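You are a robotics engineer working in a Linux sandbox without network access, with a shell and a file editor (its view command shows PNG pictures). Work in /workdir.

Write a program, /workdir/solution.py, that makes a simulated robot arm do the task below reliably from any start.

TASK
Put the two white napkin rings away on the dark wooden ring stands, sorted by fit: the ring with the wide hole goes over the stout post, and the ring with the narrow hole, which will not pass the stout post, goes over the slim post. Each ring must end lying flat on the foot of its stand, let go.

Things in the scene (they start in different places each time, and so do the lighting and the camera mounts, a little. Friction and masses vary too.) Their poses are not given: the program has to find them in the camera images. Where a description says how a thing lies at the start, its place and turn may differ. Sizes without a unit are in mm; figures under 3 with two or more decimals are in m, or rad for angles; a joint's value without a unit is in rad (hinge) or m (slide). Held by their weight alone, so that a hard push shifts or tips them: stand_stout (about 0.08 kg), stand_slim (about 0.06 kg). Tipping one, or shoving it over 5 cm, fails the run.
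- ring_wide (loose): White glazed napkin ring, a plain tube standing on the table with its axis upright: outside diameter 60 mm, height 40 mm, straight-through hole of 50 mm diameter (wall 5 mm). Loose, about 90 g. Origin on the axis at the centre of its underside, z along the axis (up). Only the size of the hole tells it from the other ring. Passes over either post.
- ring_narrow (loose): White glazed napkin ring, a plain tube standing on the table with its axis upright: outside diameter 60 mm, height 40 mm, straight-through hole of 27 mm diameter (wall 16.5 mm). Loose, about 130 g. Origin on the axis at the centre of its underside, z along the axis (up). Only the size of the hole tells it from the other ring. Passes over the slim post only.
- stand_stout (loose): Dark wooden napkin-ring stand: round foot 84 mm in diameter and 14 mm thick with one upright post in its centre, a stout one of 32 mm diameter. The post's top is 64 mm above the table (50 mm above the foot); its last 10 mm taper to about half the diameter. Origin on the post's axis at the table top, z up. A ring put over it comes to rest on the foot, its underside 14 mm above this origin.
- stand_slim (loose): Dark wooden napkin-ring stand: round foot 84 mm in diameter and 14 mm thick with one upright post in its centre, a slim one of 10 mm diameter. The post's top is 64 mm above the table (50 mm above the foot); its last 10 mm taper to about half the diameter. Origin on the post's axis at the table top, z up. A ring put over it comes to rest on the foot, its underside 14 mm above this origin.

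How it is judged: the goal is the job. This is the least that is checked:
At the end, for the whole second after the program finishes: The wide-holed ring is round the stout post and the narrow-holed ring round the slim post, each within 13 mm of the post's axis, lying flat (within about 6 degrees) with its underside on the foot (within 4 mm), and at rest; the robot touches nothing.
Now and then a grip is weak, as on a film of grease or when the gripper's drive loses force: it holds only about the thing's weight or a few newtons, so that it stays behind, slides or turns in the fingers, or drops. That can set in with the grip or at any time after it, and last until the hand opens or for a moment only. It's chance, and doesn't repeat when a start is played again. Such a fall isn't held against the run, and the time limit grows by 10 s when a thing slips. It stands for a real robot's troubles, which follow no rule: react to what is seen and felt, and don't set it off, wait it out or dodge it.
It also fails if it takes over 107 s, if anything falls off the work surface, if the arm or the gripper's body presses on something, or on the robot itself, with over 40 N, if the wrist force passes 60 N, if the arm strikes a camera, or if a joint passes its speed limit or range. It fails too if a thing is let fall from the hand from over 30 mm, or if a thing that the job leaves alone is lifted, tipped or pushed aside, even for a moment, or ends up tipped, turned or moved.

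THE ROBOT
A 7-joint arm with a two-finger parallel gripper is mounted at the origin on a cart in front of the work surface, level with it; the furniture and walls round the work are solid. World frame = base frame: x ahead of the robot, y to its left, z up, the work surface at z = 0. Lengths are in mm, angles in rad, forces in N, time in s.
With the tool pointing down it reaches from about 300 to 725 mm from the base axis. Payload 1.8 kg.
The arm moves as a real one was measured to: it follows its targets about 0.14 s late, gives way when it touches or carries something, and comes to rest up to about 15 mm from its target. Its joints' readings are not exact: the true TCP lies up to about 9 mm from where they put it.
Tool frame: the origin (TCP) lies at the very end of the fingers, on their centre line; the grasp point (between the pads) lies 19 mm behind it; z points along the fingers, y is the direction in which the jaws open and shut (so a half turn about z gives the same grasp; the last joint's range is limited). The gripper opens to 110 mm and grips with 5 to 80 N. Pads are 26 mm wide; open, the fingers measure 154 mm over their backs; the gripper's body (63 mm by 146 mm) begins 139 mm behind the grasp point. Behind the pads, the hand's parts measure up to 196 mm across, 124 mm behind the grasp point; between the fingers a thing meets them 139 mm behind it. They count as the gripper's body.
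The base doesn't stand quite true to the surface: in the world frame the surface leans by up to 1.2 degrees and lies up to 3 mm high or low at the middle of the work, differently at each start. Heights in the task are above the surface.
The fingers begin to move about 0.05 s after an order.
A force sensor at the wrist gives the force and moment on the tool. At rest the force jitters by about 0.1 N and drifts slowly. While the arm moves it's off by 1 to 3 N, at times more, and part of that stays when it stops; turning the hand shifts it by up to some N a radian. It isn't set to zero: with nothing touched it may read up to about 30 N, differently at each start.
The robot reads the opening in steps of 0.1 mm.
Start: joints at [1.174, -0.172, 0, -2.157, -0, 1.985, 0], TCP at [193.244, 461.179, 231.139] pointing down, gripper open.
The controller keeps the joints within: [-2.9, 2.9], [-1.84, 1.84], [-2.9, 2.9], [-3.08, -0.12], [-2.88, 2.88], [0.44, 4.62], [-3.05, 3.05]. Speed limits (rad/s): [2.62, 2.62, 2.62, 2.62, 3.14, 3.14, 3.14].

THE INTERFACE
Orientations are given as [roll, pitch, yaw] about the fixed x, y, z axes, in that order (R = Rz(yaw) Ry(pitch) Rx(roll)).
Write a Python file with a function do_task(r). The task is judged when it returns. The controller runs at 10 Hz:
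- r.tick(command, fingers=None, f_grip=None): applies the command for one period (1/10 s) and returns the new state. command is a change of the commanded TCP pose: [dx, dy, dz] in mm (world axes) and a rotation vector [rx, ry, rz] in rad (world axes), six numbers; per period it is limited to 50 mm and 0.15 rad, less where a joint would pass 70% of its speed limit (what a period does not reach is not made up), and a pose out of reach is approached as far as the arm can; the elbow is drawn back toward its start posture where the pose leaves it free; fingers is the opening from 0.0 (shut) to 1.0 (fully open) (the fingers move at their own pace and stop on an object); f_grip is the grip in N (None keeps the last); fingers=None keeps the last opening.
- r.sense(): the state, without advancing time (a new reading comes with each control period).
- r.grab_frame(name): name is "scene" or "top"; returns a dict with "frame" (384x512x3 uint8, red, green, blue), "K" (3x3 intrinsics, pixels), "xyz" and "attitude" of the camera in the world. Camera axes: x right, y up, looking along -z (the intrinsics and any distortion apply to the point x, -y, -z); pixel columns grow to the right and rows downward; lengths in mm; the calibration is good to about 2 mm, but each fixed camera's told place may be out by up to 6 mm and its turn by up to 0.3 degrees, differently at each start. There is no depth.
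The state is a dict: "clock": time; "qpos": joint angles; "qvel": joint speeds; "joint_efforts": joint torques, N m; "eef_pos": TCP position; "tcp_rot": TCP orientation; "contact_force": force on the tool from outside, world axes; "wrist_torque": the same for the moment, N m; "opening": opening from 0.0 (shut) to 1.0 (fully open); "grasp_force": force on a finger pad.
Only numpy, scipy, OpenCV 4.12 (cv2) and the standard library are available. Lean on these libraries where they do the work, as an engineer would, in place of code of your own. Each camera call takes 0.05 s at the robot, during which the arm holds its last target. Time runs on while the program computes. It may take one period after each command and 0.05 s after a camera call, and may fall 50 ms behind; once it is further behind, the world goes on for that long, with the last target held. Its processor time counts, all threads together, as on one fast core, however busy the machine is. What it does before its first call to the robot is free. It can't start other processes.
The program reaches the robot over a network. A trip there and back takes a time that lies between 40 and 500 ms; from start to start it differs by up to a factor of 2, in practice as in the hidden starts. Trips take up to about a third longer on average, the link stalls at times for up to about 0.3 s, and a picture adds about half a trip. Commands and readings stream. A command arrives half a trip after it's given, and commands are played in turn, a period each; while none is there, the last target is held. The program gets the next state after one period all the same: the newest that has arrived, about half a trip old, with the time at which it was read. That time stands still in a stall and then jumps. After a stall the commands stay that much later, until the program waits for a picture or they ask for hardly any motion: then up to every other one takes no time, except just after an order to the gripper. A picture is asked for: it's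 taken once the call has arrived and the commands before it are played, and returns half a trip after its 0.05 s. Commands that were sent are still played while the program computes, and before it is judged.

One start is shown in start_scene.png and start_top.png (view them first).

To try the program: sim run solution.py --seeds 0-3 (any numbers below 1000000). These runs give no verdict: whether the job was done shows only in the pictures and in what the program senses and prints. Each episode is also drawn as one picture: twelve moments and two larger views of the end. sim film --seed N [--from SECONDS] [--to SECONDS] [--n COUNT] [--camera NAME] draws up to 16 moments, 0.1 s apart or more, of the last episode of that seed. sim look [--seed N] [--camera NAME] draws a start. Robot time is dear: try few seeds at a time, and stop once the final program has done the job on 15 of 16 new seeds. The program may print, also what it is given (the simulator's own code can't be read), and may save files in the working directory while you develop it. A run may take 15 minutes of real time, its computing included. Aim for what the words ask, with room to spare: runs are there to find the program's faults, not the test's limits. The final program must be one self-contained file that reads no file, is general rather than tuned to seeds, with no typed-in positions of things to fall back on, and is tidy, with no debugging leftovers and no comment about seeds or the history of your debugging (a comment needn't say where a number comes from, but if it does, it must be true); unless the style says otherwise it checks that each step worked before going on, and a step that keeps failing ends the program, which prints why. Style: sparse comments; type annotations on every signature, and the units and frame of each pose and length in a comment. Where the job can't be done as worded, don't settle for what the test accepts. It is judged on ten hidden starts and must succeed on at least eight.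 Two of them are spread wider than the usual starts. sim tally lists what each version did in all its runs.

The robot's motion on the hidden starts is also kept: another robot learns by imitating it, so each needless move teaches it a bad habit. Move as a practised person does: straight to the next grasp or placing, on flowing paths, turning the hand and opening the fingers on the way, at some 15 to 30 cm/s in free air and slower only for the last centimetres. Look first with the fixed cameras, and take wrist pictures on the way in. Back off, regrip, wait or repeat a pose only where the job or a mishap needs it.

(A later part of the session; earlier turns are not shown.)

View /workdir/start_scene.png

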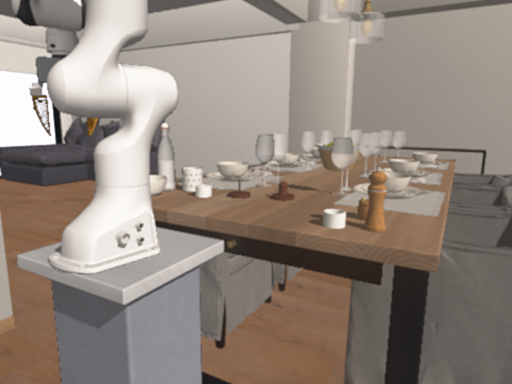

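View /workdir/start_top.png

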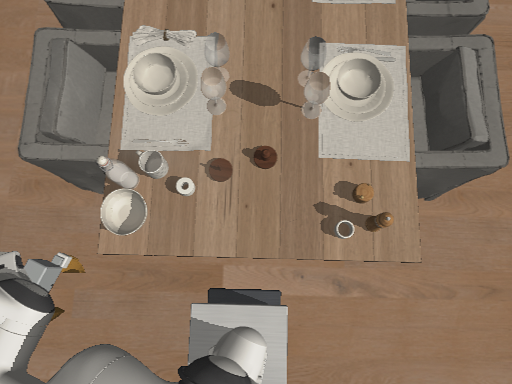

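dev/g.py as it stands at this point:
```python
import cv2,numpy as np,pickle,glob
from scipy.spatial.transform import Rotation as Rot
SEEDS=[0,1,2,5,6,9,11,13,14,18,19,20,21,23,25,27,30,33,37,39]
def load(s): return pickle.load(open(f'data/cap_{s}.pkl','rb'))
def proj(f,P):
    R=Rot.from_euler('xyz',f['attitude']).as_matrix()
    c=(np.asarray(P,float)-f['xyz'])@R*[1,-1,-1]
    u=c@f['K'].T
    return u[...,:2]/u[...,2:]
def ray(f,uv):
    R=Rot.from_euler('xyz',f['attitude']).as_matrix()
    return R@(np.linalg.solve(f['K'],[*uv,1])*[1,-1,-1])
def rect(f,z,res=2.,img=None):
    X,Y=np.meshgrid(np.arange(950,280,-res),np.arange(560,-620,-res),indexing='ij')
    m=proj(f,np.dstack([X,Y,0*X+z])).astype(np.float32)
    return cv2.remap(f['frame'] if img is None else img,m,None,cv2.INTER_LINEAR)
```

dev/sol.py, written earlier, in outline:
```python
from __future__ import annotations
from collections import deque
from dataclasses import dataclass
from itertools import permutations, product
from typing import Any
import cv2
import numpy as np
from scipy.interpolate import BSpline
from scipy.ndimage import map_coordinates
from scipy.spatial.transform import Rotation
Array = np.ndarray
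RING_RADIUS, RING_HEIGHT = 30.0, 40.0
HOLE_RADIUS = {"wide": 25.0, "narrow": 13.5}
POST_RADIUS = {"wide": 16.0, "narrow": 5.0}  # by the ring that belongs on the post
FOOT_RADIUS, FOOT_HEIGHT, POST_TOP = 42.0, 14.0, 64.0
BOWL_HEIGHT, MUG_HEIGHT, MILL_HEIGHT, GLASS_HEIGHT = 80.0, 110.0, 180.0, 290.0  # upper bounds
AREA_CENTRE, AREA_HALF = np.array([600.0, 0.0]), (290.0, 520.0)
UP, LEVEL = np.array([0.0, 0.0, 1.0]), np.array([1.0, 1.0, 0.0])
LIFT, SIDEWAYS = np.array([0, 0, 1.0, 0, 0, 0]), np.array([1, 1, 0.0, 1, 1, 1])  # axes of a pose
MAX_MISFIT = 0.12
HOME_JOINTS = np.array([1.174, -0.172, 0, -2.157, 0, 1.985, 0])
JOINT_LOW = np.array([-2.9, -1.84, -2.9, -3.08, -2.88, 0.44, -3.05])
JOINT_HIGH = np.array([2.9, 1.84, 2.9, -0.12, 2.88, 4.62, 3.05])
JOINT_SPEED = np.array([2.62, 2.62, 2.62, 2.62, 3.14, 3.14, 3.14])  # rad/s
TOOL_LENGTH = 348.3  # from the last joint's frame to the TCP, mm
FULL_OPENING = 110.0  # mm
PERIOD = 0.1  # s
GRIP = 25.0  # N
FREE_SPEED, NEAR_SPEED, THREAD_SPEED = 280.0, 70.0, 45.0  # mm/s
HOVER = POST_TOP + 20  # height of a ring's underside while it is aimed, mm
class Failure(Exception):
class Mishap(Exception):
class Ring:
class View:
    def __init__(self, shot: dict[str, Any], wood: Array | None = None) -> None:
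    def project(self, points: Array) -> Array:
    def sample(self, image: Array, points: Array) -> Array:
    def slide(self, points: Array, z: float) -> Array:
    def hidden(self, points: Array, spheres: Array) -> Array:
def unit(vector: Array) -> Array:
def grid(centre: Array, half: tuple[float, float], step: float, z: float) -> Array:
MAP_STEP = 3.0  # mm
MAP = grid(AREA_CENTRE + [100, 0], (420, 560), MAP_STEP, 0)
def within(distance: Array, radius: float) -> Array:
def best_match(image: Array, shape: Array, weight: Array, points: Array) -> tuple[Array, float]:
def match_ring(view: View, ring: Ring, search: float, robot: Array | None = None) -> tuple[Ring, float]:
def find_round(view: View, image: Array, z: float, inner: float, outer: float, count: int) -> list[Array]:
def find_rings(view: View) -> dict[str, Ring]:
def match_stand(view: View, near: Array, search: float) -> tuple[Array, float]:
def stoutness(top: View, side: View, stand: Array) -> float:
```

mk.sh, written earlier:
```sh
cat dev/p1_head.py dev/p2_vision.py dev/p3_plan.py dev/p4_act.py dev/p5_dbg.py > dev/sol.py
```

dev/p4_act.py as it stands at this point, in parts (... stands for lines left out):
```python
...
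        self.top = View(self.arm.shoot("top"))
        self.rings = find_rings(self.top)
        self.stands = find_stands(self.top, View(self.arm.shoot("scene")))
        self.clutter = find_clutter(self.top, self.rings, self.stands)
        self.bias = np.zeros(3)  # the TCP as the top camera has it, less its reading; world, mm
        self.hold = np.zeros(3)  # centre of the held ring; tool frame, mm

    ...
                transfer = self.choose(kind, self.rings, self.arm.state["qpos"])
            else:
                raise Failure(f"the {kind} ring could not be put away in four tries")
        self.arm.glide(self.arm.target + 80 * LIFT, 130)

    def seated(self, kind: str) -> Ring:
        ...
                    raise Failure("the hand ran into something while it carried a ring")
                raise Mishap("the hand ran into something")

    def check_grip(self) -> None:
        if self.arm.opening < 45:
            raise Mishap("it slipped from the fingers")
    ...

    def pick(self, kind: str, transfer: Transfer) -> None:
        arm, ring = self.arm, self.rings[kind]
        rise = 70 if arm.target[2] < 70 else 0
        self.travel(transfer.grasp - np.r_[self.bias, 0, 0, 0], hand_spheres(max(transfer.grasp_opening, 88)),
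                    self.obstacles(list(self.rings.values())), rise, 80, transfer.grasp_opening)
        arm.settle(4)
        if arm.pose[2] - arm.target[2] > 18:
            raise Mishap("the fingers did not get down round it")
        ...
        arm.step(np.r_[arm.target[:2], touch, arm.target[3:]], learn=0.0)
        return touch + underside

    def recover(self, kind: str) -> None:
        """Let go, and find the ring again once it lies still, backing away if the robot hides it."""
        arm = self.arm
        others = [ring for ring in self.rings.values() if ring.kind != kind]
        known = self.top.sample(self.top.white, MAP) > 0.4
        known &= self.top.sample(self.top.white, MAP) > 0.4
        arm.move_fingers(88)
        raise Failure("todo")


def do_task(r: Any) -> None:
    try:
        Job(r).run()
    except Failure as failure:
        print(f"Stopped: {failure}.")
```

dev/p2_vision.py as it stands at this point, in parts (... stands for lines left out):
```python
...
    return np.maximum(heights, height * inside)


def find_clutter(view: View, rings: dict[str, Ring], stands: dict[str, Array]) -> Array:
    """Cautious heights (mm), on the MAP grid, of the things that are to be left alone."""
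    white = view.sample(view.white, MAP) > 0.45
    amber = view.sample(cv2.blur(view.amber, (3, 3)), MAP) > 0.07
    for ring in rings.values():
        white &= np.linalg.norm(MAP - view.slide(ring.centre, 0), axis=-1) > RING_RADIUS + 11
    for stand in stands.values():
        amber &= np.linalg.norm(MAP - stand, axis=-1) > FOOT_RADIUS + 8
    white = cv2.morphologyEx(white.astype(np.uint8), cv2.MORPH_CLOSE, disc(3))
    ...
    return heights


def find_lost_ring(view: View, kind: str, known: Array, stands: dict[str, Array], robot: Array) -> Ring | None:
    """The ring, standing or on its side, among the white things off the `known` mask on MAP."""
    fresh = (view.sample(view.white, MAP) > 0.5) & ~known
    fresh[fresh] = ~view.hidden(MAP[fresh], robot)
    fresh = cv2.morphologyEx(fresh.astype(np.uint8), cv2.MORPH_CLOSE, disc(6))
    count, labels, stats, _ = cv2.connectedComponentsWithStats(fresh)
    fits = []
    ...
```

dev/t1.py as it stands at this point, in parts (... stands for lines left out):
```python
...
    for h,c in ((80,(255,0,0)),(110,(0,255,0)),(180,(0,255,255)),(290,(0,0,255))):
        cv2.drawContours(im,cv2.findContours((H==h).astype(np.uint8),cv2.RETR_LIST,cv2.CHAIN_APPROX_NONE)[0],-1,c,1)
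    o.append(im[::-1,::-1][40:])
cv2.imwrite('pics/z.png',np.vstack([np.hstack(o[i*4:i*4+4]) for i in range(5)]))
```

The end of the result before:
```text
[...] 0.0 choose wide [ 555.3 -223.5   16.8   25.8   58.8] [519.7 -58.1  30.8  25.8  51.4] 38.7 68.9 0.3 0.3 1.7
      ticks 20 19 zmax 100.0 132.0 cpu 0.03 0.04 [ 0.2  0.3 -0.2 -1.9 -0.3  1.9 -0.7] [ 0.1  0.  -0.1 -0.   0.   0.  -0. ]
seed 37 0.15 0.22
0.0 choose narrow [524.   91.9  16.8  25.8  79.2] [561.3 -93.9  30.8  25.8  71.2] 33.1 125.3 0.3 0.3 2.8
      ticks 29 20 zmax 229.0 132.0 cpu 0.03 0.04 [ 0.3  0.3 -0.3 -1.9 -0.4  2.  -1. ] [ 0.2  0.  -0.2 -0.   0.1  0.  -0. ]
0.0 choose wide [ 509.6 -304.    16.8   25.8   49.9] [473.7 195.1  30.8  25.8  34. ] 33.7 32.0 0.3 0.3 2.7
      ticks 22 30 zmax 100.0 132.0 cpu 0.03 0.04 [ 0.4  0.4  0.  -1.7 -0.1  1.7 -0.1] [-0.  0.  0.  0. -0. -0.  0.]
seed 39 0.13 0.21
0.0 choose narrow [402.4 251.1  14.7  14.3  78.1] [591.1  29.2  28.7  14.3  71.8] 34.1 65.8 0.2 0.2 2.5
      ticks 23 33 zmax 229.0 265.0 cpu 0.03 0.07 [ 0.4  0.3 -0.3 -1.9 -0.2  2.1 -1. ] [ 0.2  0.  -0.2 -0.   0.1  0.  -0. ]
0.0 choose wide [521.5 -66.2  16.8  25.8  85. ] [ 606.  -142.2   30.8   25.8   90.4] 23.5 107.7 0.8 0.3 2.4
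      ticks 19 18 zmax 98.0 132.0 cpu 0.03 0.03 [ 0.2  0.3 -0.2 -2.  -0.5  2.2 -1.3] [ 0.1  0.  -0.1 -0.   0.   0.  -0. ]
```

```bash
cd /workdir; python3 - <<'E'
s=open('dev/p4_act.py').read()
a=s.index("    def recover(");b=s.index("def do_task")
s=s[:a]+'''    def recover(self, kind: str) -> None:
        """Let go, and find the ring again once it lies still, backing away if the robot hides it."""
        arm = self.arm
        others = [ring for ring in self.rings.values() if ring.kind != kind]
        known = self.backdrop | (raised(np.zeros_like(self.clutter), self.top.slide(others[0].centre, 0), 42, 1) > 0)
        arm.move_fingers(86)
        last, withdrawn = self.rings[kind], False
        for _ in range(10):
            view, robot = self.look()
            for name, stand in self.stands.items():
                found, misfit = match_stand(view, stand, 25)
                if misfit < 0.04:
                    self.stands[name] = found
            ring = find_lost_ring(view, kind, known, self.stands, robot)
            trace_log("lost", kind, ring, view=view, ring=ring or last, expected=last.centre, robot=robot)
            if ring is not None:
                if np.linalg.norm(ring.centre - last.centre) < 4:
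                    self.rings[kind] = ring
                    return
                last = ring
            elif not withdrawn:
                self.travel(self.home, hand_spheres(86), self.obstacles(others), self.least_rise(), 0, 86)
                withdrawn = True
        raise Failure(f"the {kind} ring is lost")


'''+s[b:]
s=s.replace('''        rise = 70 if arm.target[2] < 70 else 0
        self.travel(transfer.grasp - np.r_[self.bias, 0, 0, 0], hand_spheres(max(transfer.grasp_opening, 88)),
                    self.obstacles(list(self.rings.values())), rise, 80, transfer.grasp_opening)
''','''        goal = transfer.grasp - np.r_[self.bias, 0, 0, 0]
        span = path_length(np.array([arm.target, goal]))[-1]
        self.travel(goal, hand_spheres(transfer.grasp_opening), self.obstacles(list(self.rings.values())),
                    min(self.least_rise(), span / 2), min(80, span / 2), transfer.grasp_opening)
''')
s=s.replace('''    def check_grip''','''    def least_rise(self) -> float:
        """How far (mm) the empty hand has to go up before it moves off."""
        return max(110 - self.arm.target[2], 0)

    def check_grip''')
s=s.replace("self.arm.glide(self.arm.target + 80 * LIFT, 130)","self.arm.glide(self.arm.target + self.least_rise() * LIFT, 130)")
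s=s.replace("        self.clutter = find_clutter(self.top, self.rings, self.stands)\n","        self.backdrop = white_things(self.top, list(self.rings.values()))\n        self.clutter = find_clutter(self.top, self.backdrop, self.stands)\n")
s=s.replace('''known = self.backdrop | (raised(np.zeros_like(self.clutter), self.top.slide(others[0].centre, 0), 42, 1) > 0)
        arm.move_fingers(86)''','''arm.move_fingers(86)''').replace("find_lost_ring(view, kind, known, self.stands, robot)","find_lost_ring(view, kind, white_things(view, others) & ~self.backdrop, self.stands, robot)")
open('dev/p4_act.py','w').write(s)
s=open('dev/p2_vision.py').read()
s=s.replace('''def find_clutter(view: View, rings: dict[str, Ring], stands''','''def white_things(view: View, but: list[Ring]) -> Array:
    """Mask, on the MAP grid, of everything white or grey except some rings."""
    white = view.sample(view.white, MAP) > 0.45
    for ring in but:
        white &= np.linalg.norm(MAP - view.slide(ring.centre, 0), axis=-1) > RING_RADIUS + 11
    return white


def find_clutter(view: View, white: Array, stands''')
s=s.replace('''    white = view.sample(view.white, MAP) > 0.45
    amber''','    amber').replace('''    for ring in rings.values():
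        white &= np.linalg.norm(MAP - view.slide(ring.centre, 0), axis=-1) > RING_RADIUS + 11
''','')
s=s.replace("kind: str, known: Array,","kind: str, fresh: Array,").replace('''among the white things off the `known` mask on MAP."""
    fresh = (view.sample(view.white, MAP) > 0.5) & ~known
    fresh[fresh] = ~view.hidden(MAP[fresh], robot)
    fresh = cv2.morphologyEx(fresh.astype(np.uint8), cv2.MORPH_CLOSE, disc(6))''','''among the white things that are `fresh` on the MAP grid."""
    fresh = fresh.astype(np.uint8)
    fresh[fresh > 0] = ~view.hidden(MAP[fresh > 0], robot)
    fresh = cv2.morphologyEx(fresh, cv2.MORPH_CLOSE, disc(6))''')
open('dev/p2_vision.py','w').write(s)
E
sh dev/mk.sh
cat > dev/run.sh <<'E'
P=${P:-dev/sol.py}
for s in "$@"; do sim run $P --seeds $s | grep -v "choose"; mv data/new.pkl data/run_$s.pkl; done
E
cat > dev/v.py <<'E'
from g import *
import sys,sol
from sol import *
rows=[]
for s in sys.argv[1:]:
    LOG,T=pickle.load(open(f'data/run_{s}.pkl','rb'));row=[]
    for name,shot,wood,(kind,c,ax),k in LOG[:8]:
        v=View(shot,wood);e=k['expected'];z=c[2]+20;g=grid(e,(70,70),.6,z)
        im=cv2.remap(shot['frame'],v.project(g).astype(np.float32),None,cv2.INTER_CUBIC)[...,::-1].copy()
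        im=np.clip(im*1.3,0,255).astype(np.uint8)
        h=v.hidden(g,k['robot']).astype(np.uint8)
        cv2.drawContours(im,cv2.findContours(h,cv2.RETR_LIST,cv2.CHAIN_APPROX_NONE)[0],-1,(255,0,0),1)
        p=((c[:2]-g[0,0,:2])/.6*16).round().astype(int)[::-1].tolist()
        for r in (30,HOLE_RADIUS[kind]): cv2.circle(im,p,int(r/.6*16),(0,255,0),1,shift=4)
        im=im[::-1,::-1].copy();cv2.putText(im,f'{s} {name}',(2,12),0,.45,(0,0,255));row.append(im)
    row+=[row[0]*0]*(8-len(row));rows.append(np.hstack(row))
im=np.vstack(rows);im=im[:,:np.nonzero(im.any((0,2)))[0].max()]
cv2.imwrite('pics/z.png',im)
E
cat > dev/tk.py <<'E'
import pickle,sys,numpy as np
np.set_printoptions(precision=1,suppress=True,linewidth=200)
L,T=pickle.load(open(f'data/run_{sys.argv[1]}.pkl','rb'))
for t,tr,s in T[int(sys.argv[2]):int(sys.argv[3])]: print('%.2f'%s['clock'],t[:3],s['eef_pos'],'trim',tr[:3],np.degrees(tr[3:]),s['contact_force'],round(s['opening']*110,1),round(s['grasp_force'],1))
E
sh dev/run.sh 0 1; python3 dev/v.py 0 1; python3 dev/tk.py 0 0 110
```

View /workdir/pics/z.png

```text
seed 0: ran (22.95 s, 0.35 s of it while the program computed)
  peaks (forces smoothed over 0.04 s; joint_speed as a share of its limit): {'wrist_N': 5.77, 'joint_speed': 0.26}
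  printed:
    5.2 sight wide [ 1. -3.  0.] 3.7 [ 0.7  1.2  2.1 -0.6  0.4] 57.4
    7.4 sight wide [1. 1. 0.] 5.6 [-4.9  2.7 -4.  -0.3 -1.5] 57.4
    9.9 touch 14.6 5.5 [ 0.1 -0.3  9.1 -0.1  1. ] 6.0
    10.8 seated wide [ 0. -1.  0.] 2.7 88.0
    14.2 sight narrow [-2.  2.  0.] 7.2 [-0.2 -0.4  3.8  0.1  0.1] 57.6
    16.6 sight narrow [ 1. -1.  0.] 9.0 [-7.4  0.6 -4.4 -1.1 -1. ] 57.6
    19.9 touch 16.4 -0.5 [ 5.  -1.6 16.9  0.6  0.2] 4.9
    20.8 seated narrow [ 4. -1.  0.] 3.7 88.0
    end 21.3917
seed 0 drawn, picture: /workdir/pics/film_25_0.png
1 run
seed 1: ran (26.57 s, 0.42 s of it while the program computed)
  peaks (forces smoothed over 0.04 s; joint_speed as a share of its limit): {'wrist_N': 5.79, 'joint_speed': 0.2}
  printed:
    5.4 sight narrow [-8.  2.  0.] 4.3 [ 1.7  1.   0.1 -0.3  0.2] 57.7
    8.3 sight narrow [ 2. -1.  0.] 5.6 [-6.6  0.9 -5.8 -0.6 -0.5] 57.7
    11.4 touch 12.0 -3.5 [ 2.7 -1.4 15.5  0.3 -0.2] 4.4
    12.3 seated narrow [ 1. -1.  0.] 4.1 88.0
    16.9 sight wide [-6.  2.  0.] 3.1 [ 1.2  2.9  5.1 -0.9 -0.3] 56.1
    19.7 sight wide [ 4. -3.  0.] 4.1 [-7.6  0.  -4.5 -1.1 -1.1] 56.1
    23.3 touch 6.3 -11.0 [ 2.  -1.4 17.3  0.4  0. ] 3.6
    24.2 seated wide [ 0. -1.  0.] 3.1 88.0
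    end 24.975
seed 1 drawn, picture: /workdir/pics/film_26_1.png
1 run
1.21 [197.8 456.7 229.2] [193.8 461.2 231. ] trim [ 0. -0. -0.] [-0.  0. -0.] [ 2.3  4.5 -7.7] 110.0 0.0
1.28 [201.8 452.2 227.3] [193.8 461.2 231. ] trim [ 0. -0.  0.] [-0. -0. -0.] [ 2.5  4.5 -7.7] 110.0 0.0
1.41 [210.  443.2 223.6] [193.8 461.2 231. ] trim [-0.  0.  0.] [-0. -0.  0.] [ 2.4  4.8 -7.7] 110.0 0.0
1.51 [221.4 430.4 218.4] [194.8 460.5 230.8] trim [-0.1 -0.1 -0.1] [-0.  0.  0.] [ 2.6  5.  -7.9] 110.0 0.0
1.60 [236.2 414.  211.8] [196.6 459.  230. ] trim [-0.2 -0.3 -0.1] [-0.  -0.   0.1] [ 2.1  5.5 -7.4] 110.0 0.0
1.69 [253.3 394.9 204. ] [199.4 456.  228.2] trim [-0.1 -0.6  0.1] [-0.1 -0.   0.3] [ 1.7  4.8 -7.8] 110.0 0.0
1.81 [270.9 375.3 196. ] [206.4 448.5 223.8] trim [ 0.  -1.   0.5] [-0.2 -0.1  0.5] [ 1.1  5.9 -8. ] 110.0 0.0
1.91 [288.5 355.7 188. ] [217.  437.5 218.1] trim [-0.  -1.4  1.3] [-0.3 -0.3  0.6] [ 2.1  4.9 -7.1] 110.0 0.0
1.99 [306.1 336.1 180. ] [229.4 424.7 212.2] trim [-0.  -1.4  1.3] [-0.3 -0.3  0.6] [ 2.   6.  -7.2] 108.1 0.0
2.10 [323.7 316.5 172. ] [248.7 403.9 203.7] trim [-0.  -1.4  1.3] [-0.3 -0.3  0.6] [ 1.8  5.2 -6.4] 107.4 0.0
2.17 [341.3 296.9 164. ] [261.3 390.1 198.3] trim [-0.  -1.4  1.3] [-0.3 -0.3  0.6] [ 1.5  4.9 -8.5] 107.4 0.0
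2.28 [358.9 277.3 156.1] [283.2 365.2 189.6] trim [-0.  -1.4  1.3] [-0.3 -0.3  0.6] [ 3.8  6.1 -7.1] 107.4 0.0
2.39 [376.5 257.7 148.1] [302.1 342.3 182.4] trim [-0.  -1.4  1.3] [-0.3 -0.3  0.6] [ 2.1  3.7 -8.7] 107.3 0.0
2.50 [394.1 238.1 140.1] [319.5 319.9 176. ] trim [-0.  -1.4  1.3] [-0.3 -0.3  0.6] [ 1.6  4.4 -8.1] 107.3 0.0
2.58 [411.7 218.5 132.1] [332.8 303.2 170.8] trim [-0.  -1.4  1.3] [-0.3 -0.3  0.6] [ 1.7  4.4 -7.2] 107.3 0.0
2.71 [429.3 198.9 123.9] [353.1 278.7 161.6] trim [-0.  -1.4  1.3] [-0.3 -0.3  0.6] [ 2.2  5.9 -8.6] 107.3 0.0
2.79 [446.6 179.6 114.9] [366.2 262.1 153.9] trim [-0.  -1.4  1.3] [-0.3 -0.3  0.6] [ 3.2  5.2 -9. ] 107.3 0.0
2.90 [463.6 160.7 104.3] [382.6 240.1 143.4] trim [-0.  -1.4  1.3] [-0.3 -0.3  0.6] [ 3.   3.5 -7.3] 107.3 0.0
2.99 [478.6 144.   92. ] [396.7 222.4 135.6] trim [-0.  -1.4  1.3] [-0.3 -0.3  0.6] [ 2.2  2.4 -7.6] 107.3 0.0
3.09 [489.2 132.1  78.3] [412.7 204.1 128. ] trim [-0.  -1.4  1.3] [-0.3 -0.3  0.6] [ 2.8  6.9 -7.2] 107.3 0.0
3.20 [493.7 127.2  61.7] [431.1 184.  119.6] trim [-0.  -1.4  1.3] [-0.3 -0.3  0.6] [ 1.9  3.7 -7.7] 107.3 0.0
3.31 [494.1 126.8  45.2] [449.9 163.3 109.9] trim [-0.  -1.4  1.3] [-0.3 -0.3  0.6] [ 4.1  3.  -7.6] 107.3 0.0
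3.40 [494.1 126.8  33.9] [464.8 146.6  99.8] trim [-0.  -1.4  1.3] [-0.3 -0.3  0.6] [ 2.4  3.  -6.5] 107.3 0.0
3.51 [494.1 126.8  26.7] [479.2 130.3  85.1] trim [-0.  -1.4  1.3] [-0.3 -0.3  0.6] [ 4.5  4.2 -8.5] 107.3 0.0
3.60 [494.1 126.8  22.7] [487.2 121.3  70.3] trim [-0.  -1.4  1.3] [-0.3 -0.3  0.6] [ 2.8  3.7 -9. ] 107.3 0.0
3.71 [494.1 126.8  18.7] [490.6 117.4  51.7] trim [-0.  -1.4  1.3] [-0.3 -0.3  0.6] [ 3.   2.6 -8.3] 107.3 0.0
3.78 [494.1 126.8  14.7] [490.6 117.8  40.4] trim [1.3 2.2 1.4] [ 0.2 -0.4  0.5] [ 3.   3.6 -7.8] 107.3 0.0
3.91 [494.1 126.8  14.7] [489.7 119.9  27.2] trim [2.5 3.5 1.4] [ 0.5 -0.5  0.3] [ 3.3  4.8 -9.2] 107.3 0.0
4.01 [494.1 126.8  14.7] [489.4 121.2  21.8] trim [3.4 3.7 1.4] [ 0.6 -0.7  0. ] [ 2.5  5.3 -8.5] 107.3 0.0
4.11 [494.1 126.8  14.7] [489.6 121.8  19.2] trim [3.8 3.7 1.4] [ 0.6 -0.7 -0.1] [ 2.8  4.5 -7.8] 107.3 0.0
4.17 [494.1 126.8  14.7] [489.9 122.   18.1] trim [3.9 3.5 1.4] [ 0.6 -0.7 -0.2] [ 2.7  4.2 -7.9] 107.3 0.0
4.31 [494.1 126.8  14.7] [490.2 123.4  17.1] trim [3.9 2.9 1.4] [ 0.5 -0.6 -0.2] [ 2.6  4.4 -8.5] 107.3 0.0
4.40 [494.1 126.8  14.7] [491.4 124.9  17.1] trim [3.9 3.4 1.4] [ 0.6 -0.6 -0.2] [ 2.   4.7 -7.9] 107.3 0.0
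4.49 [494.1 126.8  14.7] [492.8 125.6  17.3] trim [3.9 3.4 1.4] [ 0.6 -0.6 -0.2] [ 2.6  4.9 -8.2] 107.3 0.0
4.58 [494.1 126.8  14.7] [493.8 125.8  17.4] trim [3.9 3.4 1.4] [ 0.6 -0.6 -0.2] [ 2.7  4.5 -8.1] 107.3 0.0
4.71 [494.1 126.8  14.7] [494.4 125.8  17.3] trim [3.9 3.4 1.4] [ 0.6 -0.6 -0.2] [ 2.5  4.2 -7.8] 107.3 0.0
5.24 [494.1 126.8  19.4] [494.8 128.   16.8] trim [3.6 2.9 0.6] [ 0.5 -0.3 -0.3] [ 2.1  4.  -6.7] 57.4 25.0
5.36 [494.1 126.8  26.8] [494.8 128.   16.8] trim [3.5 2.6 0.1] [ 0.4 -0.1 -0.4] [ 2.2  4.1 -6.6] 57.4 25.0
5.43 [494.1 126.8  39.9] [494.8 128.   16.8] trim [ 3.3  2.4 -0.2] [ 0.4 -0.  -0.5] [ 2.2  4.2 -7. ] 57.4 25.0
5.54 [494.1 126.8  58. ] [495.  128.3  16.9] trim [3.2 2.2 0.3] [ 0.4  0.  -0.5] [ 2.5  4.1 -8.8] 57.4 25.0
5.65 [494.3 126.7  80.7] [495.2 129.   17.8] trim [3.  1.7 0.6] [ 0.3  0.1 -0.6] [ 2.   4.5 -8.9] 57.4 25.0
5.75 [498.8 125.9 100.8] [495.2 129.5  20.9] trim [3.  1.3 0.9] [ 0.2 -0.  -0.6] [ 2.6  3.8 -9.4] 57.4 25.0
5.86 [508.5 124.2 113.6] [496.1 130.4  29.2] trim [2.4 0.5 0.9] [-0.  -0.1 -0.7] [  2.7   3.8 -10.4] 57.4 25.0
5.94 [523.3 121.7 120. ] [496.8 131.5  40.9] trim [ 1.7 -0.6  0.1] [-0.2 -0.2 -0.7] [ 3.9  4.7 -9.7] 57.4 25.0
6.05 [542.5 118.3 123.4] [499.  132.4  63.3] trim [ 1.7 -0.6  0.1] [-0.2 -0.2 -0.7] [ 2.6  4.6 -9.3] 57.4 25.0
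6.16 [563.1 114.7 127.2] [504.6 132.2  88.3] trim [ 1.7 -0.6  0.1] [-0.2 -0.2 -0.7] [ 1.1  4.6 -7.4] 57.4 25.0
6.25 [581.6 111.5 130.5] [512.8 130.9 105.6] trim [ 1.7 -0.6  0.1] [-0.2 -0.2 -0.7] [ 0.7  4.1 -7. ] 57.4 25.0
6.35 [596.6 108.9 132.3] [525.3 127.5 117.4] trim [ 1.7 -0.6  0.1] [-0.2 -0.2 -0.7] [ 1.5  4.3 -7. ] 57.4 25.0
6.46 [607.7 107.  130.6] [540.7 122.1 124.7] trim [ 1.7 -0.6  0.1] [-0.2 -0.2 -0.7] [ 2.1  4.1 -8.9] 57.4 25.0
6.53 [613. 106. 124.] [552.  118.5 127.5] trim [ 1.7 -0.6  0.1] [-0.2 -0.2 -0.7] [ 0.2  3.1 -8.2] 57.4 25.0
6.62 [613.6 105.9 116.8] [566.8 114.7 129.5] trim [ 1.7 -0.6  0.1] [-0.2 -0.2 -0.7] [ 1.5  4.4 -8.4] 57.4 25.0
6.74 [613.6 105.9 109.9] [585.1 111.3 130. ] trim [ 1.7 -0.6  0.1] [-0.2 -0.2 -0.7] [ 2.6  4.1 -7.9] 57.4 25.0
6.85 [613.6 105.9 105.2] [598.  108.9 128. ] trim [ 1.7 -0.6  0.1] [-0.2 -0.2 -0.7] [ 4.1  4.2 -7.1] 57.4 25.0
6.96 [613.6 105.9 101.2] [604.6 107.4 122.3] trim [ 1.7 -0.6  0.1] [-0.2 -0.2 -0.7] [ 2.2  4.2 -7.9] 57.4 25.0
7.50 [613.1 105.4  98.8] [608.7 108.5  96.4] trim [ 3.7 -1.6  2.1] [-0.4 -0.1 -0.1] [ 2.2  4.4 -8.5] 57.4 25.0
7.58 [612.6 104.9  96.3] [608.9 108.4  96.4] trim [ 4.8 -2.2  3.2] [-0.4 -0.   0.2] [ 2.3  4.7 -8.8] 57.4 25.0
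7.69 [612.6 104.9  96.3] [609.  108.3  96.4] trim [ 5.4 -2.5  3.2] [-0.5  0.   0.4] [ 2.5  4.8 -8.9] 57.4 25.0
7.79 [612.6 104.9  96.3] [609.2 108.3  96.4] trim [ 5.5 -2.9  3.2] [-0.5  0.1  0.6] [ 2.4  4.8 -8.9] 57.4 25.0
7.90 [612.6 104.9  96.3] [609.9 107.8  96.6] trim [ 5.1 -3.1  3.2] [-0.4  0.1  0.6] [ 2.1  5.2 -8.5] 57.4 25.0
7.99 [612.6 104.9  96.3] [611.  106.9  96.7] trim [ 4.4 -2.8  3.2] [-0.4  0.   0.5] [ 1.6  4.3 -9. ] 57.4 25.0
8.10 [612.6 104.9  91.8] [611.8 106.   96.9] trim [ 4.5 -2.7  3.2] [-0.4  0.   0.6] [ 2.3  4.9 -8.5] 57.4 25.0
8.20 [612.6 104.9  87.3] [612.4 105.5  97. ] trim [ 4.8 -2.6  3.2] [-0.4  0.1  0.6] [ 2.   4.7 -8.9] 57.4 25.0
8.28 [612.6 104.9  82.8] [612.5 105.3  97. ] trim [ 5.1 -2.6  3.2] [-0.4  0.1  0.7] [ 2.2  4.7 -8.9] 57.4 25.0
8.39 [612.6 104.9  78.3] [612.6 105.3  96.7] trim [ 5.3 -2.9  3.2] [-0.4  0.1  0.8] [ 1.9  4.4 -8.2] 57.4 25.0
8.48 [612.6 104.9  73.8] [613.  105.6  95.1] trim [ 5.  -3.2  3.2] [-0.4  0.1  0.9] [ 1.9  4.4 -8. ] 57.4 25.0
8.59 [612.6 104.9  69.3] [613.8 105.9  91.3] trim [ 4.3 -3.4  3.2] [-0.4  0.1  0.8] [ 2.1  4.5 -9. ] 57.4 25.0
8.70 [612.6 104.9  64.8] [614.6 106.   86. ] trim [ 3.6 -3.6  3.2] [-0.3  0.1  0.8] [ 2.1  4.  -8.5] 57.4 25.0
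8.79 [612.6 104.9  60.3] [615.2 106.   81.1] trim [ 3.  -3.6  3.2] [-0.3  0.1  0.7] [ 2.9  4.7 -8.8] 57.4 25.0
8.89 [612.6 104.9  55.8] [615.5 105.7  75.9] trim [ 2.7 -3.6  3.2] [-0.4  0.1  0.7] [ 1.9  4.  -8.8] 57.4 25.0
8.98 [612.6 104.9  51.3] [615.5 105.5  71.4] trim [ 2.6 -3.5  3.2] [-0.4  0.1  0.7] [ 1.9  4.2 -8.2] 57.4 25.0
9.10 [612.6 104.9  46.8] [615.  105.1  66.2] trim [ 2.6 -3.4  3.2] [-0.4  0.1  0.6] [ 1.7  4.5 -8.8] 57.4 25.0
9.16 [612.6 104.9  42.3] [614.7 104.9  63.7] trim [ 2.4 -3.4  3.2] [-0.4  0.1  0.6] [ 2.5  4.7 -8.6] 57.4 25.0
9.28 [612.6 104.9  37.8] [614.  104.7  58.3] trim [ 2.3 -3.4  3.2] [-0.5  0.1  0.5] [ 2.3  4.4 -8.7] 57.4 25.0
9.39 [612.6 104.9  33.3] [613.5 104.7  53.7] trim [ 2.2 -3.4  3.2] [-0.5  0.1  0.4] [ 1.4  4.5 -8.4] 57.4 25.0
9.45 [612.6 104.9  28.8] [613.4 104.7  51.2] trim [ 2.1 -3.3  3.2] [-0.5  0.1  0.3] [ 2.1  4.6 -8.3] 57.4 25.0
9.57 [612.6 104.9  27.3] [613.2 104.7  45.7] trim [ 2.1 -3.3  3.2] [-0.5  0.1  0.1] [ 2.5  4.5 -9. ] 57.4 25.0
9.67 [612.6 104.9  25.8] [613.1 104.7  41.5] trim [ 2.1 -3.2  3.2] [-0.6  0.1  0. ] [ 2.2  4.  -8.2] 57.4 25.0
9.79 [612.6 104.9  24.3] [612.9 104.7  35.9] trim [ 2.1 -3.2  3.2] [-0.6  0.2 -0.1] [ 1.7  4.9 -8.7] 57.4 25.0
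9.89 [612.6 104.9  22.8] [612.7 104.6  31.8] trim [ 2.2 -3.2  3.2] [-0.7  0.2 -0.3] [ 0.1  4.8 -3. ] 57.4 25.0
10.00 [612.6 104.9  31.8] [613.1 104.5  31.7] trim [ 2.2 -3.2  3.2] [-0.7  0.2 -0.3] [ 1.7  4.7 -6.2] 57.4 25.0
10.09 [612.6 104.9  31.8] [613.2 104.5  31.7] trim [ 2.2 -3.2  3.2] [-0.7  0.2 -0.3] [ 1.4  4.6 -6. ] 57.4 25.0
10.19 [612.6 104.9  31.8] [613.2 104.6  31.6] trim [ 2.2 -3.2  3.2] [-0.7  0.2 -0.3] [ 1.5  5.  -5.2] 57.4 25.0
10.28 [612.6 104.9  31.8] [613.3 104.6  31.6] trim [ 2.2 -3.2  3.2] [-0.7  0.2 -0.3] [ 1.5  4.6 -5.7] 57.4 25.0
10.85 [612.6 104.9  37.2] [613.3 104.5  31.6] trim [ 1.9 -3.   3.3] [-0.7  0.2 -0.5] [ 2.1  4.6 -7.7] 88.0 0.0
10.95 [612.6 104.9  43.2] [613.3 104.5  31.6] trim [ 1.7 -2.9  3.4] [-0.7  0.2 -0.6] [ 2.2  4.6 -7.7] 88.0 0.0
11.07 [612.6 104.9  55.8] [613.3 104.5  31.6] trim [ 1.6 -2.9  3.4] [-0.8  0.2 -0.7] [ 2.1  4.7 -7.9] 88.0 0.0
11.16 [612.6 104.9  72.7] [613.3 104.5  31.7] trim [ 1.6 -2.8  3.4] [-0.8  0.2 -0.7] [ 1.8  4.6 -8. ] 88.0 0.0
11.24 [612.1 102.3  88.9] [613.7 104.7  32.4] trim [ 1.4 -2.9  3.5] [-0.7  0.2 -0.7] [ 2.   4.8 -8.6] 88.0 0.0
11.36 [610.3  92.2  99.4] [614.9 105.   37.5] trim [ 0.8 -3.   3.3] [-0.6  0.3 -0.7] [ 1.8  4.1 -8.9] 88.0 0.0
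11.47 [607.3  75.5 105.2] [615.5 104.6  49. ] trim [ 0.  -2.9  3. ] [-0.6  0.3 -0.6] [  2.1   4.1 -10.7] 88.0 0.0
11.57 [603.2  53.3 106.9] [615.9 103.9  65. ] trim [-0.6 -2.5  3.5] [-0.5  0.2 -0.5] [ 1.6  4.9 -8.3] 88.0 0.0
11.67 [598.6  27.8 106. ] [615.4 101.7  82.3] trim [-1.  -2.   3.5] [-0.4  0.2 -0.3] [ 2.1  3.9 -6.4] 88.0 0.0
11.77 [593.9   1.9 104.7] [614.2  95.4  95.9] trim [-1.  -2.   3.5] [-0.4  0.2 -0.3] [ 1.6  4.7 -6.8] 101.5 0.0
11.87 [589.2 -23.9 103.4] [613.2  81.7 104.5] trim [-1.  -2.   3.5] [-0.4  0.2 -0.3] [ 0.5  5.2 -6.6] 107.2 0.0
11.93 [584.6 -49.7 102. ] [612.6  68.3 107. ] trim [-1.  -2.   3.5] [-0.4  0.2 -0.3] [ 4.4  4.2 -6.7] 107.9 0.0
12.07 [579.9 -75.5 100.7] [608.6  34.2 105.9] trim [-1.  -2.   3.5] [-0.4  0.2 -0.3] [ 2.8  4.8 -8.1] 108.0 0.0
12.17 [ 575.2 -101.2   98.9] [603.    5.9 102.9] trim [-1.  -2.   3.5] [-0.4  0.2 -0.3] [ 2.4  4.1 -9.5] 108.0 0.0
12.25 [ 571.2 -123.7   94.5] [597.8 -17.4 100.7] trim [-1.  -2.   3.5] [-0.4  0.2 -0.3] [ 2.5  6.1 -8.4] 108.0 0.0
12.37 [ 568.2 -140.3   86.4] [590.8 -48.6  98.7] trim [-1.  -2.   3.5] [-0.4  0.2 -0.3] [ 2.3  5.5 -9.9] 108.0 0.0
12.46 [ 566.4 -149.8   74.2] [585.5 -72.3  97.8] trim [-1.  -2.   3.5] [-0.4  0.2 -0.3] [ 0.9  5.7 -6.8] 108.0 0.0
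12.56 [ 566.1 -151.8   58. ] [580.1 -97.2  96.9] trim [-1.  -2.   3.5] [-0.4  0.2 -0.3] [ 2.6  6.5 -7.9] 108.0 0.0
12.64 [ 566.1 -151.8   45.2] [ 575.7 -116.1   95.4] trim [-1.  -2.   3.5] [-0.4  0.2 -0.3] [ 1.5  4.7 -7.3] 108.0 0.0
12.76 [ 566.1 -151.8   36.2] [ 569.8 -136.9   90.7] trim [-1.  -2.   3.5] [-0.4  0.2 -0.3] [ 1.5  3.4 -6.9] 108.0 0.0
12.86 [ 566.1 -151.8   29.4] [ 566.4 -147.3   82.2] trim [-1.  -2.   3.5] [-0.4  0.2 -0.3] [ 1.5  3.2 -7.5] 108.0 0.0
12.97 [ 566.1 -151.8   24.5] [ 564.6 -151.3   67.8] trim [-1.  -2.   3.5] [-0.4  0.2 -0.3] [ 3.   3.5 -6.5] 108.0 0.0
13.06 [ 566.1 -151.8   20.6] [ 563.7 -151.3   54.3] trim [-0.  -2.2  4. ] [-0.5  0.4 -0.3] [ 2.2  4.5 -7.9] 108.0 0.0
13.17 [ 566.1 -151.8   16.8] [ 563.3 -150.4   40.8] trim [ 0.7 -2.7  4.1] [-0.6  0.4 -0.4] [ 2.   4.4 -8. ] 108.0 0.0
13.25 [ 566.1 -151.8   16.8] [ 563.3 -149.9   33.1] trim [ 1.2 -3.2  4.1] [-0.8  0.3 -0.5] [ 2.4  4.8 -8.7] 108.0 0.0
13.34 [ 566.1 -151.8   16.8] [ 563.3 -149.5   27.5] trim [ 1.4 -3.6  4.1] [-0.9  0.3 -0.7] [ 2.6  4.5 -8.4] 108.0 0.0
13.47 [ 566.1 -151.8   16.8] [ 563.6 -149.5   23.3] trim [ 1.5 -3.9  4.1] [-0.9  0.2 -0.7] [ 1.8  4.9 -7.9] 108.0 0.0
```

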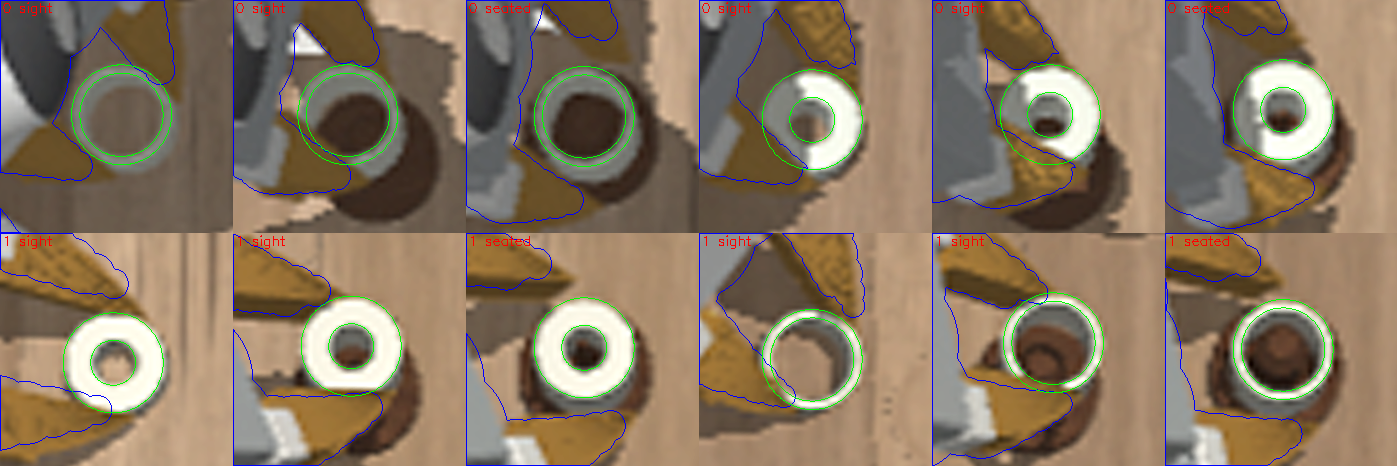

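View /workdir/pics/film_26_1.png

```bash
cd /workdir; cat > dev/t3.py <<'E'
from g import *
import sol,time,sys
from sol import *
class Fake:
    def __init__(s,d): s.d=d
    def sense(s): return s.d['s']
    def grab_frame(s,n): return s.d[n]
sol.trace_log=lambda *a:0
np.set_printoptions(precision=0,suppress=True,linewidth=250)
for s in (39,33,23):
    j=Job(Fake(load(s)));k,tr=j.schedule()[0]
    j.hold=attitude(tr.grasp).T@(j.rings[k].centre-tr.grasp[:3])
    hand=np.vstack([hand_spheres(60),np.r_[j.hold,36]]);ob=j.obstacles([r for r in j.rings.values() if r.kind!=k])
    for sh in ((100,35,0),(140,35,0),(190,35,0),(190,75,0),(100,35,70),(100,35,-70),(140,35,70),(140,35,-70)):
        p=arc(tr.grasp,j.over_stand(k,tr.seat,HOVER),*sh);print(s,sh,p[:,2].max().round(),ob.clearance(placed(hand,attitude(p),p[:,:3])))
E
python3 dev/t3.py
```

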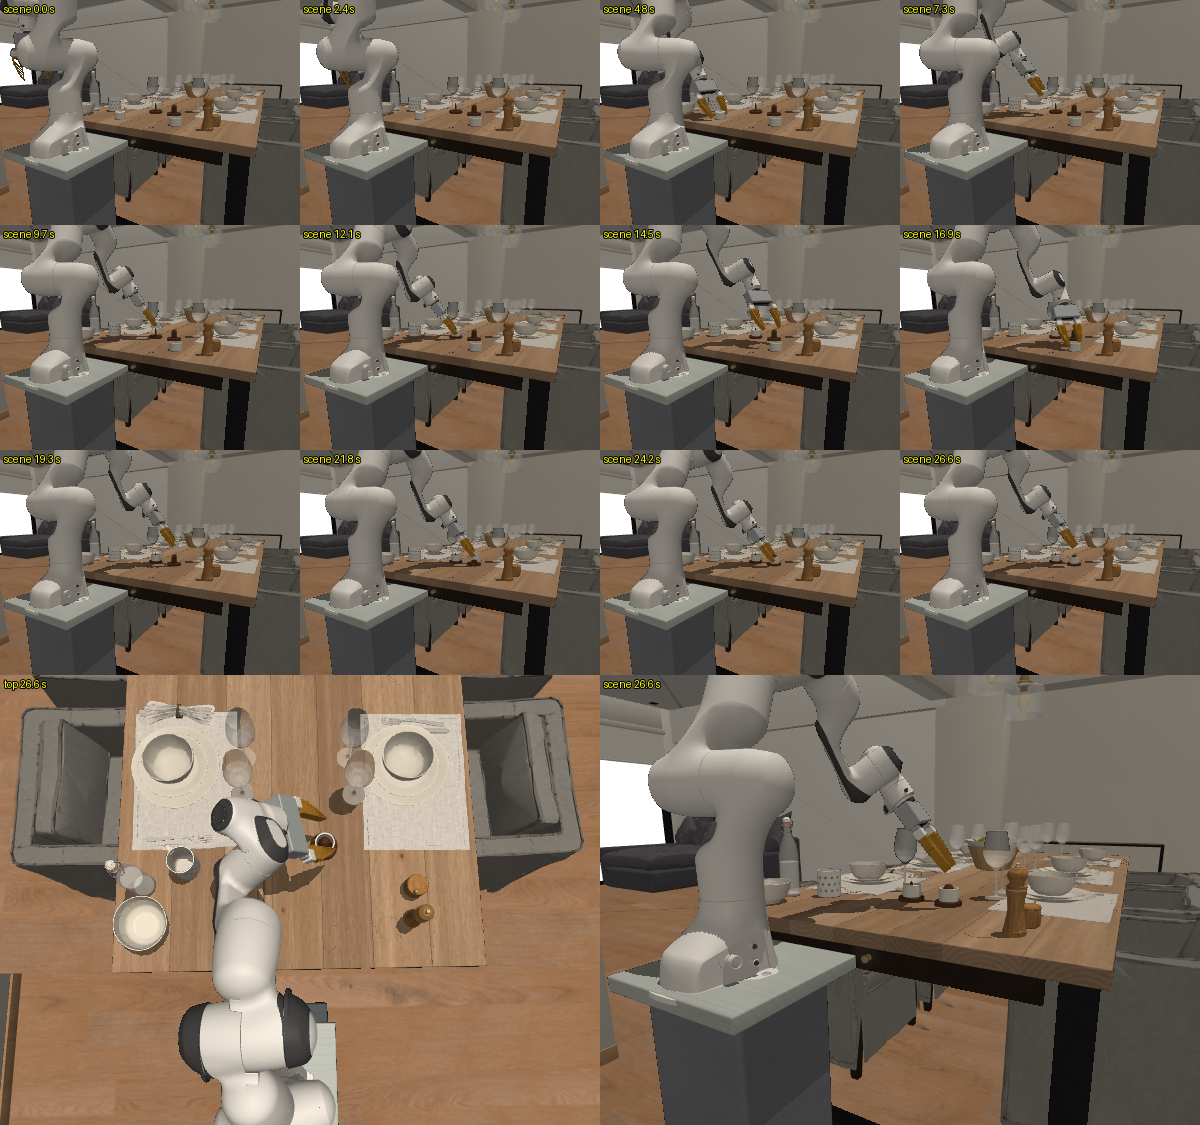

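```text
39 (100, 35, 0) 130.0 [ 20.  20.  20.  20.  20.  20.  21.  23.  28.  35.  42.  50.  58.  66.  71.  73.  75.  79.  84.  89.  94.  97.  98. 100.  93.  85.  77.  70.  63.  56.  50.  45.  41.  38.  36.  34.  32.  24.  14.   4.]
39 (140, 35, 0) 150.0 [ 20.  20.  20.  20.  20.  20.  21.  23.  27.  34.  42.  51.  60.  68.  76.  84.  90.  97. 100. 102. 102. 101. 102. 102. 104. 103.  94.  86.  77.  69.  62.  55.  49.  44.  40.  37.  33.  26.  15.   4.]
39 (190, 35, 0) 190.0 [ 20.  20.  20.  20.  20.  21.  22.  26.  33.  40.  49.  59.  70.  81.  92. 101. 108. 114. 118. 119. 117. 115. 113. 112. 112. 113. 114. 107.  97.  87.  78.  69.  61.  54.  47.  42.  36.  28.  16.   4.]
39 (190, 75, 0) 198.0 [ 20.  20.  20.  20.  20.  21.  24.  29.  36.  45.  55.  67.  79.  90. 101. 110. 117. 124. 125. 124. 123. 121. 121. 122. 123. 125. 121. 112. 104.  97.  91.  85.  80.  74.  67.  56.  43.  30.  17.   4.]
39 (100, 35, 70) 130.0 [20. 20. 20. 20. 20. 20. 21. 23. 27. 32. 38. 43. 48. 53. 57. 58. 59. 54. 51. 48. 47. 47. 48. 51. 55. 61. 70. 77. 69. 62. 55. 49. 44. 39. 36. 34. 32. 25. 15.  4.]
39 (100, 35, -70) 130.0 [ 20.  20.  20.  20.  20.  20.  21.  25.  33.  43.  53.  63.  73.  82.  91.  97. 102. 107. 112. 119. 126. 125. 116. 107.  99.  91.  82.  74.  67.  60.  53.  48.  43.  39.  36.  34.  32.  25.  15.   4.]
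39 (140, 35, 70) 150.0 [20. 20. 20. 20. 20. 20. 21. 24. 29. 36. 44. 51. 58. 64. 68. 73. 78. 72. 65. 61. 57. 55. 54. 55. 57. 60. 66. 75. 83. 74. 66. 59. 52. 46. 41. 37. 34. 27. 16.  4.]
39 (140, 35, -70) 150.0 [ 20.  20.  20.  20.  20.  20.  21.  24.  30.  38.  48.  59.  70.  80.  90.  99. 109. 118. 123. 127. 132. 138. 138. 128. 118. 108.  99.  90.  81.  72.  65.  57.  51.  45.  41.  37.  34.  27.  16.   4.]
33 (100, 35, 0) 132.0 [ 17.  17.  17.  17.  17.  16.  10.   1.  -9. -18. -25. -24. -23. -22. -21. -20. -20. -18. -11.  -1.  10.  23.  35.  47.  60.  66.  67.  68.  70.  73.  67.  59.  51.  44.  39.  35.  33.  30.  18.   4.]
33 (140, 35, 0) 152.0 [17. 17. 17. 17. 17. 17. 17. 16. 14. 12.  9.  8.  8.  9.  9.  9.  8.  7.  7.  9. 14. 22. 32. 43. 55. 67. 77. 77. 78. 79. 78. 68. 59. 51. 44. 39. 35. 31. 19.  4.]
33 (190, 35, 0) 192.0 [17. 17. 17. 17. 17. 17. 17. 21. 28. 35. 42. 46. 48. 49. 50. 49. 47. 45. 42. 40. 38. 39. 43. 50. 58. 68. 78. 90. 90. 89. 89. 81. 71. 61. 52. 44. 38. 32. 20.  4.]
33 (190, 75, 0) 200.0 [ 17.  17.  17.  17.  17.  17.  18.  23.  31.  39.  45.  50.  53.  55.  57.  57.  56.  55.  54.  53.  55.  59.  65.  74.  83.  94. 106. 112. 112. 112. 103.  94.  87.  80.  73.  66.  53.  37.  21.   4.]
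33 (100, 35, 70) 132.0 [ 17.  17.  17.  17.  17.  15.   8.  -3. -15. -25. -26. -24. -23. -22. -21. -20. -20. -18. -10.   1.  13.  25.  37.  50.  62.  75.  87.  91.  90.  80.  70.  61.  53.  46.  40.  36.  33.  30.  18.   4.]
33 (100, 35, -70) 132.0 [ 17.  17.  17.  17.  17.  16.  11.   3.  -5. -13. -20. -22. -22. -21. -18. -14.  -8.  -0.   9.  19.  30.  41.  47.  42.  39.  38.  39.  41.  46.  52.  58.  61.  53.  46.  40.  36.  33.  30.  18.   4.]
33 (140, 35, 70) 152.0 [17. 17. 17. 17. 17. 17. 17. 15. 12.  9.  6.  6.  8.  9.  9.  9.  8.  7.  7. 10. 16. 25. 35. 46. 57. 69. 82. 93. 92. 92. 81. 70. 61. 53. 45. 40. 35. 31. 19.  4.]
33 (140, 35, -70) 152.0 [17. 17. 17. 17. 17. 17. 17. 16. 15. 14. 12. 10.  9. 10.  9.  9. 10. 12. 16. 22. 30. 39. 49. 60. 57. 54. 52. 52. 54. 58. 63. 69. 61. 53. 46. 40. 35. 31. 19.  4.]
23 (100, 35, 0) 130.0 [ 21.  21.  21.  21.  20.  13.   3.  -8. -18. -25. -24. -23. -22. -21. -21. -20. -18. -12.  -3.   7.  17.  28.  39.  51.  62.  59.  60.  62.  64.  67.  69.  60.  53.  46.  40.  36.  34.  31.  21.   4.]
23 (140, 35, 0) 150.0 [21. 21. 21. 21. 21. 21. 19. 15. 12.  9.  7.  8.  9.  9.  9.  8.  7.  7.  9. 14. 21. 29. 39. 49. 60. 71. 70. 71. 71. 73. 77. 69. 61. 53. 46. 40. 36. 32. 21.  4.]
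23 (190, 35, 0) 190.0 [21. 21. 21. 21. 21. 21. 24. 32. 40. 45. 47. 49. 49. 50. 49. 47. 45. 42. 40. 39. 40. 43. 49. 55. 63. 73. 83. 85. 84. 83. 85. 82. 71. 62. 53. 45. 39. 34. 23.  4.]
23 (190, 75, 0) 198.0 [ 21.  21.  21.  21.  21.  21.  26.  34.  42.  47.  51.  53.  55.  57.  57.  56.  55.  54.  54.  55.  58.  63.  69.  77.  86.  96. 107. 107. 107. 110. 105.  97.  89.  82.  76.  70.  60.  43.  23.   4.]
23 (100, 35, 70) 130.0 [ 21.  21.  21.  21.  20.  12.   1. -10. -21. -25. -23. -15.  -7.  -4.   0.   6.  13.  22.  30.  38.  45.  50.  47.  45.  46.  47.  49.  52.  58.  64.  73.  63.  55.  48.  42.  37.  34.  31.  21.   4.]
23 (100, 35, -70) 130.0 [ 21.  21.  21.  21.  20.  13.   4.  -5. -13. -23. -24. -23. -22. -21. -21. -20. -19. -18. -12.  -2.   9.  21.  32.  38.  36.  35.  36.  38.  42.  47.  54.  61.  54.  47.  41.  37.  34.  31.  21.   4.]
23 (140, 35, 70) 150.0 [21. 21. 21. 21. 21. 20. 18. 14. 10.  8.  7.  8. 11. 15. 17. 19. 22. 27. 33. 40. 47. 54. 54. 51. 50. 50. 52. 54. 58. 64. 71. 72. 63. 54. 47. 41. 36. 32. 22.  4.]
23 (140, 35, -70) 150.0 [21. 21. 21. 21. 21. 20. 19. 16. 14. 11.  9.  8.  9.  9.  9.  8.  7.  7.  6.  9. 15. 23. 32. 43. 53. 51. 49. 49. 51. 54. 59. 66. 62. 54. 46. 41. 36. 32. 22.  4.]
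```

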